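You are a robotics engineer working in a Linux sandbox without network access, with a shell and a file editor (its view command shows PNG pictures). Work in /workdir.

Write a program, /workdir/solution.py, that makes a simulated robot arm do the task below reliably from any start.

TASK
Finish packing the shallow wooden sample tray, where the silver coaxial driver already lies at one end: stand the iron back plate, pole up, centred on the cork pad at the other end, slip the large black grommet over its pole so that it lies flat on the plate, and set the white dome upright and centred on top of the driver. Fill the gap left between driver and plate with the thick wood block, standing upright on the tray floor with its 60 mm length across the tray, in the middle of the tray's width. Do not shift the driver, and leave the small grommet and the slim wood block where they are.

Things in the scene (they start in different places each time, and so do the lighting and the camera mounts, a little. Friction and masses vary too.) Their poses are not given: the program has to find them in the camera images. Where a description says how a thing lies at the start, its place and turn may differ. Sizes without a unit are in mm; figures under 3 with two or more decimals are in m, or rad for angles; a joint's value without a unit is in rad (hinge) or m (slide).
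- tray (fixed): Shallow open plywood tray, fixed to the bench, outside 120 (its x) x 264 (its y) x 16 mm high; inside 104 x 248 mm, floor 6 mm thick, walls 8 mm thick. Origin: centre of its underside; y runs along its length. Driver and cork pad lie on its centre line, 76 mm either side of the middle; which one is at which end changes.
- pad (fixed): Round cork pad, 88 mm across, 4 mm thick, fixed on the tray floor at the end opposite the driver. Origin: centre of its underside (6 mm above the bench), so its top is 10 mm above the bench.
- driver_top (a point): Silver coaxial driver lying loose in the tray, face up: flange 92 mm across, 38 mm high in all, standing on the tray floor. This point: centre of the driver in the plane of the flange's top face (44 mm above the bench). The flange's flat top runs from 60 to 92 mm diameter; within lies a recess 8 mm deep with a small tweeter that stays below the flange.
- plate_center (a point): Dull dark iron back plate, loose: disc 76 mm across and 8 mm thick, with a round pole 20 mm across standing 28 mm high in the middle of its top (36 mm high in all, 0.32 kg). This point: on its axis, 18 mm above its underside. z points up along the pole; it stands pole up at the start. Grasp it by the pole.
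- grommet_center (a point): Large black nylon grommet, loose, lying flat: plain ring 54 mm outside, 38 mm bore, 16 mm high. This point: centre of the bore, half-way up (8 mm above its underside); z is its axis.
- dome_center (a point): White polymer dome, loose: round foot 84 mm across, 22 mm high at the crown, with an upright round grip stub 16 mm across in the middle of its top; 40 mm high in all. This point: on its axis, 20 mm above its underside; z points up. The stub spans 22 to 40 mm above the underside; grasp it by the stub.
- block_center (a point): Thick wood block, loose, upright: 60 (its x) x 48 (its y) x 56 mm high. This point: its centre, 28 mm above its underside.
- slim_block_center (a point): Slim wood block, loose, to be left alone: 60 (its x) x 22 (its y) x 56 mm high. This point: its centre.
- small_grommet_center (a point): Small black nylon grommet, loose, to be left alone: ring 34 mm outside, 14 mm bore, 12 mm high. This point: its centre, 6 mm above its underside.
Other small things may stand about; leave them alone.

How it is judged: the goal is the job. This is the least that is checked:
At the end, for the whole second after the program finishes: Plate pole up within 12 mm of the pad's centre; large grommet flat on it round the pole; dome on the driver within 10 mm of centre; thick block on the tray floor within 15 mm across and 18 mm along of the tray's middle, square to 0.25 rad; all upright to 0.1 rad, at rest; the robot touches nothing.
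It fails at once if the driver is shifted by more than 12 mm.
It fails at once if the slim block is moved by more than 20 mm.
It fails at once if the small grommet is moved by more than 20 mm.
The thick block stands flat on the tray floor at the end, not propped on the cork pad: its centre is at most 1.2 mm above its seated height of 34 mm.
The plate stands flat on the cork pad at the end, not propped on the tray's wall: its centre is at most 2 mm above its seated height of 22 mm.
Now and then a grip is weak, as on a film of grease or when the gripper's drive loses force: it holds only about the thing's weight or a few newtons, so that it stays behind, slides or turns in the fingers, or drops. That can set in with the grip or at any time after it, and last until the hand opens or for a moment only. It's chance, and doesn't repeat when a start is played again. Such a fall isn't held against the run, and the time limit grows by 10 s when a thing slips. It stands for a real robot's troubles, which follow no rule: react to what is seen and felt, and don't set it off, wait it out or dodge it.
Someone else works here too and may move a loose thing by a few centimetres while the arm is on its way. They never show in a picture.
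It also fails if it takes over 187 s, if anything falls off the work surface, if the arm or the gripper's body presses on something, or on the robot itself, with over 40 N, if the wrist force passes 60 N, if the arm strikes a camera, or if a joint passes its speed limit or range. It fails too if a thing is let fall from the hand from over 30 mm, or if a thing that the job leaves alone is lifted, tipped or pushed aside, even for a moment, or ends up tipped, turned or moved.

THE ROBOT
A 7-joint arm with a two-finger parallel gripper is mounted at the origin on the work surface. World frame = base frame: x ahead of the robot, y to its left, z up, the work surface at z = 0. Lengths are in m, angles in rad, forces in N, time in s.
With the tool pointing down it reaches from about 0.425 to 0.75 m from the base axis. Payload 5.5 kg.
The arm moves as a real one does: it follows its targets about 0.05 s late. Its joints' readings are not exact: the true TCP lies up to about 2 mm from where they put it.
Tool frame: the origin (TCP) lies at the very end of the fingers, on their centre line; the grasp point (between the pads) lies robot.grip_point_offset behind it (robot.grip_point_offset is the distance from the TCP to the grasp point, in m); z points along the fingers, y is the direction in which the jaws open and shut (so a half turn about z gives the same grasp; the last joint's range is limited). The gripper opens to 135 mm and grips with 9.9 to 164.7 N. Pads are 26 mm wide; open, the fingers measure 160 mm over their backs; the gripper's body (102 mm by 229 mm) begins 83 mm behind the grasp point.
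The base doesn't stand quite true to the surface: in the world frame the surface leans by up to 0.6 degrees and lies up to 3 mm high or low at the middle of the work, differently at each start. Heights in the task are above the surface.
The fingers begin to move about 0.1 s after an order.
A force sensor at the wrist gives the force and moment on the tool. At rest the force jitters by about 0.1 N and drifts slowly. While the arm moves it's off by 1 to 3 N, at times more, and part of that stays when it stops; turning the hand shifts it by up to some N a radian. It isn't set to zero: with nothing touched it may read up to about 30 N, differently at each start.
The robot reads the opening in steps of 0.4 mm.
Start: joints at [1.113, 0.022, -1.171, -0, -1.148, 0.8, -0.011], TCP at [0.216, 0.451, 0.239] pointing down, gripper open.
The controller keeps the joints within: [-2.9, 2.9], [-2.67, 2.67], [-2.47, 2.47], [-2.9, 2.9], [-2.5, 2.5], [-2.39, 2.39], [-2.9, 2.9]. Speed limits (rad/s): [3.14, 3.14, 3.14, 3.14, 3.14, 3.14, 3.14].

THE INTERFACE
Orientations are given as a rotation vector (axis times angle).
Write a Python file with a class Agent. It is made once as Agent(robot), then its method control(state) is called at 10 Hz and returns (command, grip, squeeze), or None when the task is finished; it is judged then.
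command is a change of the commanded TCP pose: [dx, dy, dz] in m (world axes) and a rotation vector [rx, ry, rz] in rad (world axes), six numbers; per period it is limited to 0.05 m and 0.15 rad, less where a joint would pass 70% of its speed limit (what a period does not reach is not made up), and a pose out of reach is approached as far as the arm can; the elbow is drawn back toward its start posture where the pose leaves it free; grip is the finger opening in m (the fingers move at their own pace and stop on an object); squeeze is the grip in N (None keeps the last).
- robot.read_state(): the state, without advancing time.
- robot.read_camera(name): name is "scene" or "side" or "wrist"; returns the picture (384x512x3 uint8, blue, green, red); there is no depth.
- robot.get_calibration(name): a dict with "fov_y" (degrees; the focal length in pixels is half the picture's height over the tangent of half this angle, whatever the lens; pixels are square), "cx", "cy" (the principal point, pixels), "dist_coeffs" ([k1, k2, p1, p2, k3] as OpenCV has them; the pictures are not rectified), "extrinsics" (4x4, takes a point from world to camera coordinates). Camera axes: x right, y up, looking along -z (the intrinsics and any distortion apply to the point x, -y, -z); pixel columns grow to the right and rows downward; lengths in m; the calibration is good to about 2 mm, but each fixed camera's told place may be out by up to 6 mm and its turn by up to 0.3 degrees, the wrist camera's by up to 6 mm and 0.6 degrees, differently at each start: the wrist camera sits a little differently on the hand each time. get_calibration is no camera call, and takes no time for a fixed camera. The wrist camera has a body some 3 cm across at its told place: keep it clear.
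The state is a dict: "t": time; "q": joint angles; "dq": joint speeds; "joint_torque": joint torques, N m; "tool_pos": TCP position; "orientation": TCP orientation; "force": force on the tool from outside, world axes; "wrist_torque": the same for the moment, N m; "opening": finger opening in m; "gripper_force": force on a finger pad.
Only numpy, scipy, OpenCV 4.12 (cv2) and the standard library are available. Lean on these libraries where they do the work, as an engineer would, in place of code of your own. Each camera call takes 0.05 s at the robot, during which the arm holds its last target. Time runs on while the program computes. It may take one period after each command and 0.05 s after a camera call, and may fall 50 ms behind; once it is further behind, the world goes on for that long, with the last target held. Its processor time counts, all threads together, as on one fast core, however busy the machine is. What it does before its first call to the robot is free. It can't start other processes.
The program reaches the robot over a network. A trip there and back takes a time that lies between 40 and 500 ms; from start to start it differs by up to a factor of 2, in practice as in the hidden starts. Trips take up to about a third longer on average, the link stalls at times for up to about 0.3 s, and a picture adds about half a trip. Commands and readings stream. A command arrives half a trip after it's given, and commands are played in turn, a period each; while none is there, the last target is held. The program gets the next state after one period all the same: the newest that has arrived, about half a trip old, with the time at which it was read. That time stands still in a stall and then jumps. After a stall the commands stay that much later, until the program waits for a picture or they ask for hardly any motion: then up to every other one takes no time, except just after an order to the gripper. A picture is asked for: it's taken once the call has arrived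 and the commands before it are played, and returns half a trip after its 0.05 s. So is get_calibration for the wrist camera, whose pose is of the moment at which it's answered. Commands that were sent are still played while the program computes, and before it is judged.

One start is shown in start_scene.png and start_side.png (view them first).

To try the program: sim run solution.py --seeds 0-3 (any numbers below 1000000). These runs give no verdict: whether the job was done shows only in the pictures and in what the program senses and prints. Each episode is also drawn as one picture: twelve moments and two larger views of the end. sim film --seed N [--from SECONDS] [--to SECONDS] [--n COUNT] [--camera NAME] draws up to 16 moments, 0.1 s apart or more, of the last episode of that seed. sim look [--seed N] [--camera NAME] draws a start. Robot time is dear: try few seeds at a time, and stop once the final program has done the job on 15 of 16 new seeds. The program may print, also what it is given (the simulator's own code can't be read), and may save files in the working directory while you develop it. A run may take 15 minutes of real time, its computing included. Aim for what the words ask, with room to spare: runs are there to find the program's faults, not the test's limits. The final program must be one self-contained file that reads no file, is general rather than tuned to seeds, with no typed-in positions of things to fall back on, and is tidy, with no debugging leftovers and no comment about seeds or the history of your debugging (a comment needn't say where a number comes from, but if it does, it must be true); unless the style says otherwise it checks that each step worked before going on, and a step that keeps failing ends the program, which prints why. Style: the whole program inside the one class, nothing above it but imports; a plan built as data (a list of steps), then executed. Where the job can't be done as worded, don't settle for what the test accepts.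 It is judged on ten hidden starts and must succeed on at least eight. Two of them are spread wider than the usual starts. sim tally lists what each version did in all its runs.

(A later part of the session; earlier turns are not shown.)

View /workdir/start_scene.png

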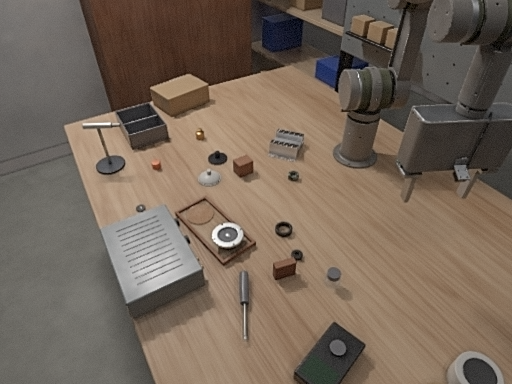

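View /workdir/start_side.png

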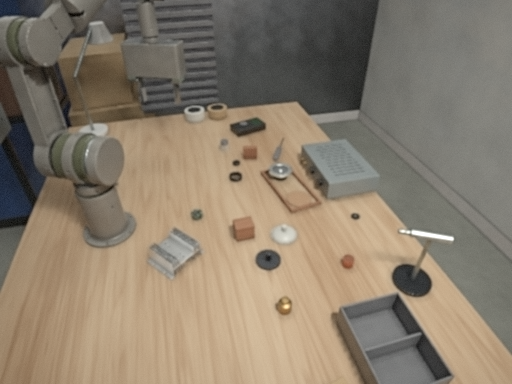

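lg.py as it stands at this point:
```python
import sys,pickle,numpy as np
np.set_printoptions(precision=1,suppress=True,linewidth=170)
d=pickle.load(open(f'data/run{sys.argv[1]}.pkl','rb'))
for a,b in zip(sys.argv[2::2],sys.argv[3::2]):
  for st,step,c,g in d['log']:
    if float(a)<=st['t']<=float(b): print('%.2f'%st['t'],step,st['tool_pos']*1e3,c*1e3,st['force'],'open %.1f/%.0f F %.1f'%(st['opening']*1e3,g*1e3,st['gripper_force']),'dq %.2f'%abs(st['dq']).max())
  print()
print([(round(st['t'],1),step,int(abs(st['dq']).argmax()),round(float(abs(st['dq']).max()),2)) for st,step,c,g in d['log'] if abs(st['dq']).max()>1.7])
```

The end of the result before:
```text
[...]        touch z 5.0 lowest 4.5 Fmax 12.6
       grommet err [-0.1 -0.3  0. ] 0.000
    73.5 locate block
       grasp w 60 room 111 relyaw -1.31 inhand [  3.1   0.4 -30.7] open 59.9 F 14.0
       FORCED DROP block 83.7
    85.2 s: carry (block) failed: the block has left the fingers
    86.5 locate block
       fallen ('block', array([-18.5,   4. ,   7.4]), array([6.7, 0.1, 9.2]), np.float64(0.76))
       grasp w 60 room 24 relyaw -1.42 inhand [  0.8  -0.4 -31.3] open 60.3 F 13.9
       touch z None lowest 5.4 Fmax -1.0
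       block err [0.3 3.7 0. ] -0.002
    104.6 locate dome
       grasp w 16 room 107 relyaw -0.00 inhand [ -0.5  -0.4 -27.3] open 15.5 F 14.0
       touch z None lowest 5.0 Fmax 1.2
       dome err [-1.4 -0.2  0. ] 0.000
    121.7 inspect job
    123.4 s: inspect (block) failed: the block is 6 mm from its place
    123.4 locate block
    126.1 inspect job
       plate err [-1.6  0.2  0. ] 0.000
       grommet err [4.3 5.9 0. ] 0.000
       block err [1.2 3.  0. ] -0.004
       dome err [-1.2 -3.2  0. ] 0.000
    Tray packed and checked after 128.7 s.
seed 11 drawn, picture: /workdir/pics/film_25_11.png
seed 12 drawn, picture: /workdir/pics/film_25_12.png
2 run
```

```bash
cd /workdir; python3 show.py 11 "[16,17,18,21]"; cp m0.png m1.png; python3 show.py 12 "list(range(5,8))+list(range(16,38))"; python3 lg.py 12 98 103.2 118 120.5| cut -c1-130
```

View /workdir/m1.png

View /workdir/m0.png

```text
98.07 set_down block [634.5 -22.8 105.3] [634.5 -23.5  88. ] [ 3.1 10.1 -4. ] open 60.3/45 F 13.9 dq 0.00
98.17 set_down block [634.6 -22.9 105.2] [634.2 -23.5  79. ] [ 3.1 10.2 -3.8] open 60.3/45 F 13.9 dq 0.01
98.22 set_down block [634.8 -22.9 105.1] [634.  -23.5  70.8] [ 2.9 10.2 -3.6] open 60.3/45 F 13.9 dq 0.01
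98.32 set_down block [636.1 -23.  101.8] [633.9 -23.5  64.8] [ 3.6 10.5 -3.7] open 60.3/45 F 13.9 dq 0.12
98.48 set_down block [635.6 -23.   92.4] [633.8 -23.5  62.4] [ 3.2 10.5 -3.4] open 60.3/45 F 13.9 dq 0.17
98.58 set_down block [635. -23.  83.] [633.8 -23.5  62.4] [ 3.5  9.7 -3.6] open 60.3/45 F 13.9 dq 0.17
98.58 set_down block [634.9 -22.9  82.2] [633.8 -23.5  62.4] [ 3.3  9.5 -4.1] open 60.3/45 F 13.9 dq 0.17
98.58 set_down block [634.9 -22.9  82.2] [633.8 -23.5  62.4] [ 3.3  9.5 -4.1] open 60.3/45 F 13.9 dq 0.17
98.85 set_down block [633.8 -22.9  63.8] [633.8 -23.5  62.4] [ 3.  10.1 -4.3] open 60.3/45 F 13.9 dq 0.04
98.98 set_down block [633.9 -22.9  62.8] [633.8 -23.5  62.4] [ 3.  10.2 -4.1] open 60.3/45 F 13.9 dq 0.00
98.98 set_down block [633.9 -22.9  62.8] [633.8 -23.5  62.1] [ 3.  10.2 -4.1] open 60.3/45 F 13.9 dq 0.00
99.15 set_down block [633.9 -22.9  62.8] [633.8 -23.5  61.8] [ 3.2 10.1 -3.8] open 60.3/45 F 13.9 dq 0.00
99.28 set_down block [633.9 -22.9  62.8] [633.8 -23.5  61.5] [ 3.1 10.3 -3.9] open 60.3/45 F 13.9 dq 0.00
99.37 set_down block [633.9 -22.9  62.8] [633.8 -23.5  61.2] [ 3.1 10.3 -3.9] open 60.3/45 F 13.9 dq 0.00
99.47 set_down block [633.9 -22.9  62.8] [633.8 -23.5  60.9] [ 2.8 10.3 -4. ] open 60.3/45 F 13.9 dq 0.01
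99.57 set_down block [634.7 -22.9  62.7] [633.7 -23.5  60.6] [ 3.2 10.3 -4.2] open 60.3/45 F 13.9 dq 0.00
99.66 set_down block [634.7 -22.9  62.7] [633.7 -23.5  60.3] [ 3.  10.2 -4.1] open 60.3/45 F 13.9 dq 0.00
99.75 set_down block [634.6 -22.9  62.7] [633.7 -23.5  60. ] [ 3.3 10.2 -3.5] open 60.3/45 F 13.9 dq 0.01
99.81 set_down block [634.2 -22.9  62.3] [633.7 -23.5  59.7] [ 3.2 10.2 -3.8] open 60.3/45 F 13.9 dq 0.01
99.97 set_down block [634.3 -22.9  61.5] [633.7 -23.5  59.4] [ 3.3  9.9 -3.7] open 60.3/45 F 13.9 dq 0.01
100.05 set_down block [634.2 -22.9  61.1] [633.7 -23.5  59.1] [ 2.3  9.9 -3.9] open 60.3/45 F 13.9 dq 0.01
100.15 set_down block [634.1 -22.9  60.6] [633.7 -23.5  58.8] [ 2.9  9.8 -3.8] open 60.3/45 F 13.9 dq 0.00
100.27 set_down block [633.5 -22.9  60.1] [633.7 -23.5  57.9] [ 3.   9.9 -3.8] open 60.3/45 F 13.9 dq 0.01
100.37 set_down block [633.9 -22.9  59.8] [633.6 -23.5  55.3] [ 3.3 10.1 -3.4] open 60.3/45 F 13.9 dq 0.02
100.37 set_down block [633.9 -22.9  59.8] [633.5 -23.5  51.8] [ 3.3 10.1 -3.4] open 60.3/45 F 13.9 dq 0.02
100.57 set_down block [633.9 -22.9  59.3] [633.4 -23.5  48. ] [ 3.  10.  -3.7] open 60.3/45 F 13.9 dq 0.01
100.69 set_down block [633.7 -22.9  58.3] [633.3 -23.5  44.5] [ 3.1 10.4 -2.9] open 60.3/45 F 13.9 dq 0.02
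100.78 set_down block [633.1 -22.9  55.6] [633.3 -23.5  41.9] [ 2.6 11.  -3.7] open 60.3/45 F 13.9 dq 0.05
100.88 set_down block [633.4 -23.4  52.1] [633.2 -23.5  41. ] [ 3.3 10.7 -3.6] open 60.3/45 F 13.9 dq 0.06
100.88 set_down block [633.4 -23.4  52.1] [633.2 -23.5  40.7] [ 3.3 10.7 -3.6] open 60.3/45 F 13.9 dq 0.06
100.98 set_down block [633.4 -23.5  48.4] [633.2 -23.5  40.4] [ 3.1 10.7 -4.1] open 60.3/45 F 13.9 dq 0.06
101.17 set_down block [633.3 -23.5  42.7] [633.2 -23.5  40.1] [ 3.2 10.4 -4. ] open 60.3/45 F 13.9 dq 0.03
101.27 set_down block [633.3 -23.5  41.8] [633.2 -23.5  39.8] [1.9 8.8 2.8] open 60.3/45 F 13.9 dq 0.00
101.38 set_down block [633.4 -23.5  41.7] [633.3 -23.5  42.1] [1.4 8.3 4.3] open 60.3/45 F 14.0 dq 0.00
101.45 set_down block [633.4 -23.5  41.7] [633.3 -23.5  42.1] [1.1 7.8 5.6] open 60.3/45 F 14.0 dq 0.00
101.53 set_down block [633.4 -23.5  41.6] [633.3 -23.5  42.1] [1.1 7.7 6.6] open 60.3/76 F 14.0 dq 0.01
101.63 set_down block [633.5 -23.5  41.5] [633.3 -23.5  42.1] [1.7 7.6 6.9] open 60.3/76 F 14.0 dq 0.01
101.78 set_down block [633.5 -23.5  41.4] [633.3 -23.5  42.1] [1.2 7.7 6. ] open 60.3/76 F 14.0 dq 0.00
101.88 set_down block [633.5 -23.5  41.4] [633.3 -23.5  42.1] [1.2 7.6 6.2] open 60.3/76 F 14.0 dq 0.00
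101.93 set_down block [633.5 -23.5  41.4] [633.3 -23.5  42.1] [1.2 7.8 6.1] open 60.3/76 F 14.0 dq 0.00
102.08 set_down block [633.5 -23.5  41.3] [633.3 -23.5  42.1] [ 3.1 10.2 -3.5] open 70.5/76 F 0.0 dq 0.00
102.19 set_down block [633.5 -23.5  41.3] [633.3 -23.5  42.1] [ 3. 10. -3.] open 75.4/76 F 0.0 dq 0.00
102.29 set_down block [633.5 -23.5  41.4] [633.4 -23.5  46.3] [ 3.2  9.8 -2.4] open 75.8/76 F 0.0 dq 0.00
102.38 set_down block [633.5 -23.5  41.3] [633.7 -23.5  57.2] [ 3.2 10.  -2.6] open 76.2/76 F 0.0 dq 0.00
102.47 set_down block [633.5 -23.5  41.3] [634.1 -23.5  72.6] [ 3.1  9.9 -2.6] open 76.2/76 F 0.0 dq 0.00
102.58 set_down block [633.5 -23.5  41.4] [634.5 -23.5  90.4] [ 3.1 10.  -2.5] open 76.2/76 F 0.0 dq 0.00
102.68 set_down block [634.5 -23.5  42.3] [635.  -23.5 108.1] [ 3.3 10.1 -2.9] open 76.2/76 F 0.0 dq 0.06
102.72 set_down block [635.3 -23.5  43.5] [635.4 -23.5 123.5] [ 3.6 10.5 -3.7] open 76.2/76 F 0.0 dq 0.09
102.78 set_down block [635.1 -23.5  48.2] [635.6 -23.5 134.4] [ 3.  10.5 -2.7] open 76.2/76 F 0.0 dq 0.19
102.98 set_down block [634.2 -23.5  77.9] [635.8 -23.4 138.6] [ 3.1 10.3 -2.5] open 76.2/76 F 0.0 dq 0.31
103.08 verify block [635.3 -23.5  97.4] [635.3 -26.8 138.6] [ 2.8  9.9 -2.8] open 76.2/135 F 0.0 dq 0.32
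103.17 verify block [635.9 -23.6 113.3] [634.1 -35.2 138.6] [ 2.6  9.9 -2.3] open 76.2/135 F 0.0 dq 0.30

118.00 set_down dome [621.1 -99.   76.4] [621.7 -99.3  74.1] [ 3.3 10.6 -3.3] open 15.5/1 F 14.0 dq 0.03
118.10 set_down dome [621.  -99.   75.5] [621.7 -99.3  73.8] [ 1.8 10.3  2.8] open 15.5/1 F 14.0 dq 0.00
118.22 set_down dome [621.  -99.   75.5] [621.7 -99.3  75.8] [ 1.9 10.3  2.6] open 15.5/1 F 14.0 dq 0.00
118.32 set_down dome [621.4 -99.1  75.5] [621.7 -99.3  75.8] [ 1.5 10.5  3.2] open 15.5/1 F 14.0 dq 0.03
118.42 set_down dome [621.5 -99.1  75.4] [621.7 -99.3  75.8] [ 0.7 10.9 12. ] open 15.5/38 F 14.0 dq 0.00
118.53 set_down dome [621.5 -99.1  75.4] [621.7 -99.3  75.8] [ 0.8 10.9 12.2] open 15.5/38 F 14.0 dq 0.00
118.54 set_down dome [621.5 -99.1  75.4] [621.7 -99.3  75.8] [ 0.8 10.8 12.3] open 15.5/38 F 14.0 dq 0.00
118.64 set_down dome [621.5 -99.1  75.4] [621.7 -99.3  75.8] [ 0.8 10.7 12.1] open 15.5/38 F 14.0 dq 0.00
118.75 set_down dome [621.5 -99.1  75.4] [621.7 -99.3  75.8] [ 0.8 10.6 12.4] open 15.5/38 F 14.0 dq 0.00
118.88 set_down dome [621.5 -99.1  75.3] [621.7 -99.3  75.8] [ 3.3 10.6 -1.6] open 32.8/38 F 0.0 dq 0.01
118.97 set_down dome [621.5 -99.1  75.3] [621.7 -99.3  75.8] [ 2.7 10.8 -2.5] open 36.9/38 F 0.0 dq 0.00
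119.04 set_down dome [621.5 -99.1  75.3] [621.7 -99.3  75.8] [ 3.2 10.6 -1.7] open 37.7/38 F 0.0 dq 0.00
119.22 set_down dome [621.5 -99.1  75.3] [621.8 -99.3  79.3] [ 3.1 10.8 -2. ] open 38.1/38 F 0.0 dq 0.00
119.30 set_down dome [621.5 -99.1  75.3] [622.  -99.3  88.3] [ 3.  10.7 -2.2] open 38.1/38 F 0.0 dq 0.00
119.40 set_down dome [621.5 -99.1  75.3] [622.3 -99.3 100.7] [ 2.9 10.7 -2.1] open 38.1/38 F 0.0 dq 0.00
119.50 set_down dome [621.5 -99.1  75.3] [622.7 -99.2 114.1] [ 3.3 10.7 -2.1] open 38.1/38 F 0.0 dq 0.00
119.61 set_down dome [622.9 -99.3  77.9] [623.  -99.2 126.5] [ 3.1 10.5 -4.2] open 38.1/38 F 0.0 dq 0.11
119.69 set_down dome [623.7 -99.5  84.4] [623.2 -99.2 135.5] [ 3.   9.8 -2.9] open 38.1/38 F 0.0 dq 0.19
119.79 set_down dome [622.7 -99.3  95.3] [623.3 -99.2 139. ] [ 3.2 10.6 -2.3] open 38.1/38 F 0.0 dq 0.24
119.89 verify dome [622.5 -99.3 107.9] [626.5 -99.8 138.9] [ 3.3  9.9 -3.3] open 38.1/135 F 0.0 dq 0.25
120.02 verify dome [623.  -99.3 124.8] [ 634.7 -101.1  138.7] [ 3.1 10.2 -1.5] open 38.1/135 F 0.0 dq 0.21
120.10 verify dome [623.5 -99.4 133.6] [ 645.2 -102.9  138.5] [ 3.3 10.1 -1. ] open 38.1/135 F 0.0 dq 0.14
120.18 verify dome [623.6 -99.4 138.1] [ 655.8 -104.7  138.2] [ 2.8 10.4 -2. ] open 38.1/135 F 0.0 dq 0.07
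120.32 verify dome [625.8 -99.8 143.6] [ 663.9 -106.1  138. ] [ 0.8 10.5 -1.2] open 42.2/135 F 0.0 dq 0.23
120.40 verify dome [ 632.5 -100.9  143.6] [ 667.2 -106.6  137.9] [ 2.1 10.9 -2.5] open 56.6/135 F 0.0 dq 0.31
120.50 verify dome [ 643.3 -102.6  142.6] [ 667.2 -106.6  137.9] [ 2.7 10.6 -1.5] open 76.5/135 F 0.0 dq 0.38

[]
```

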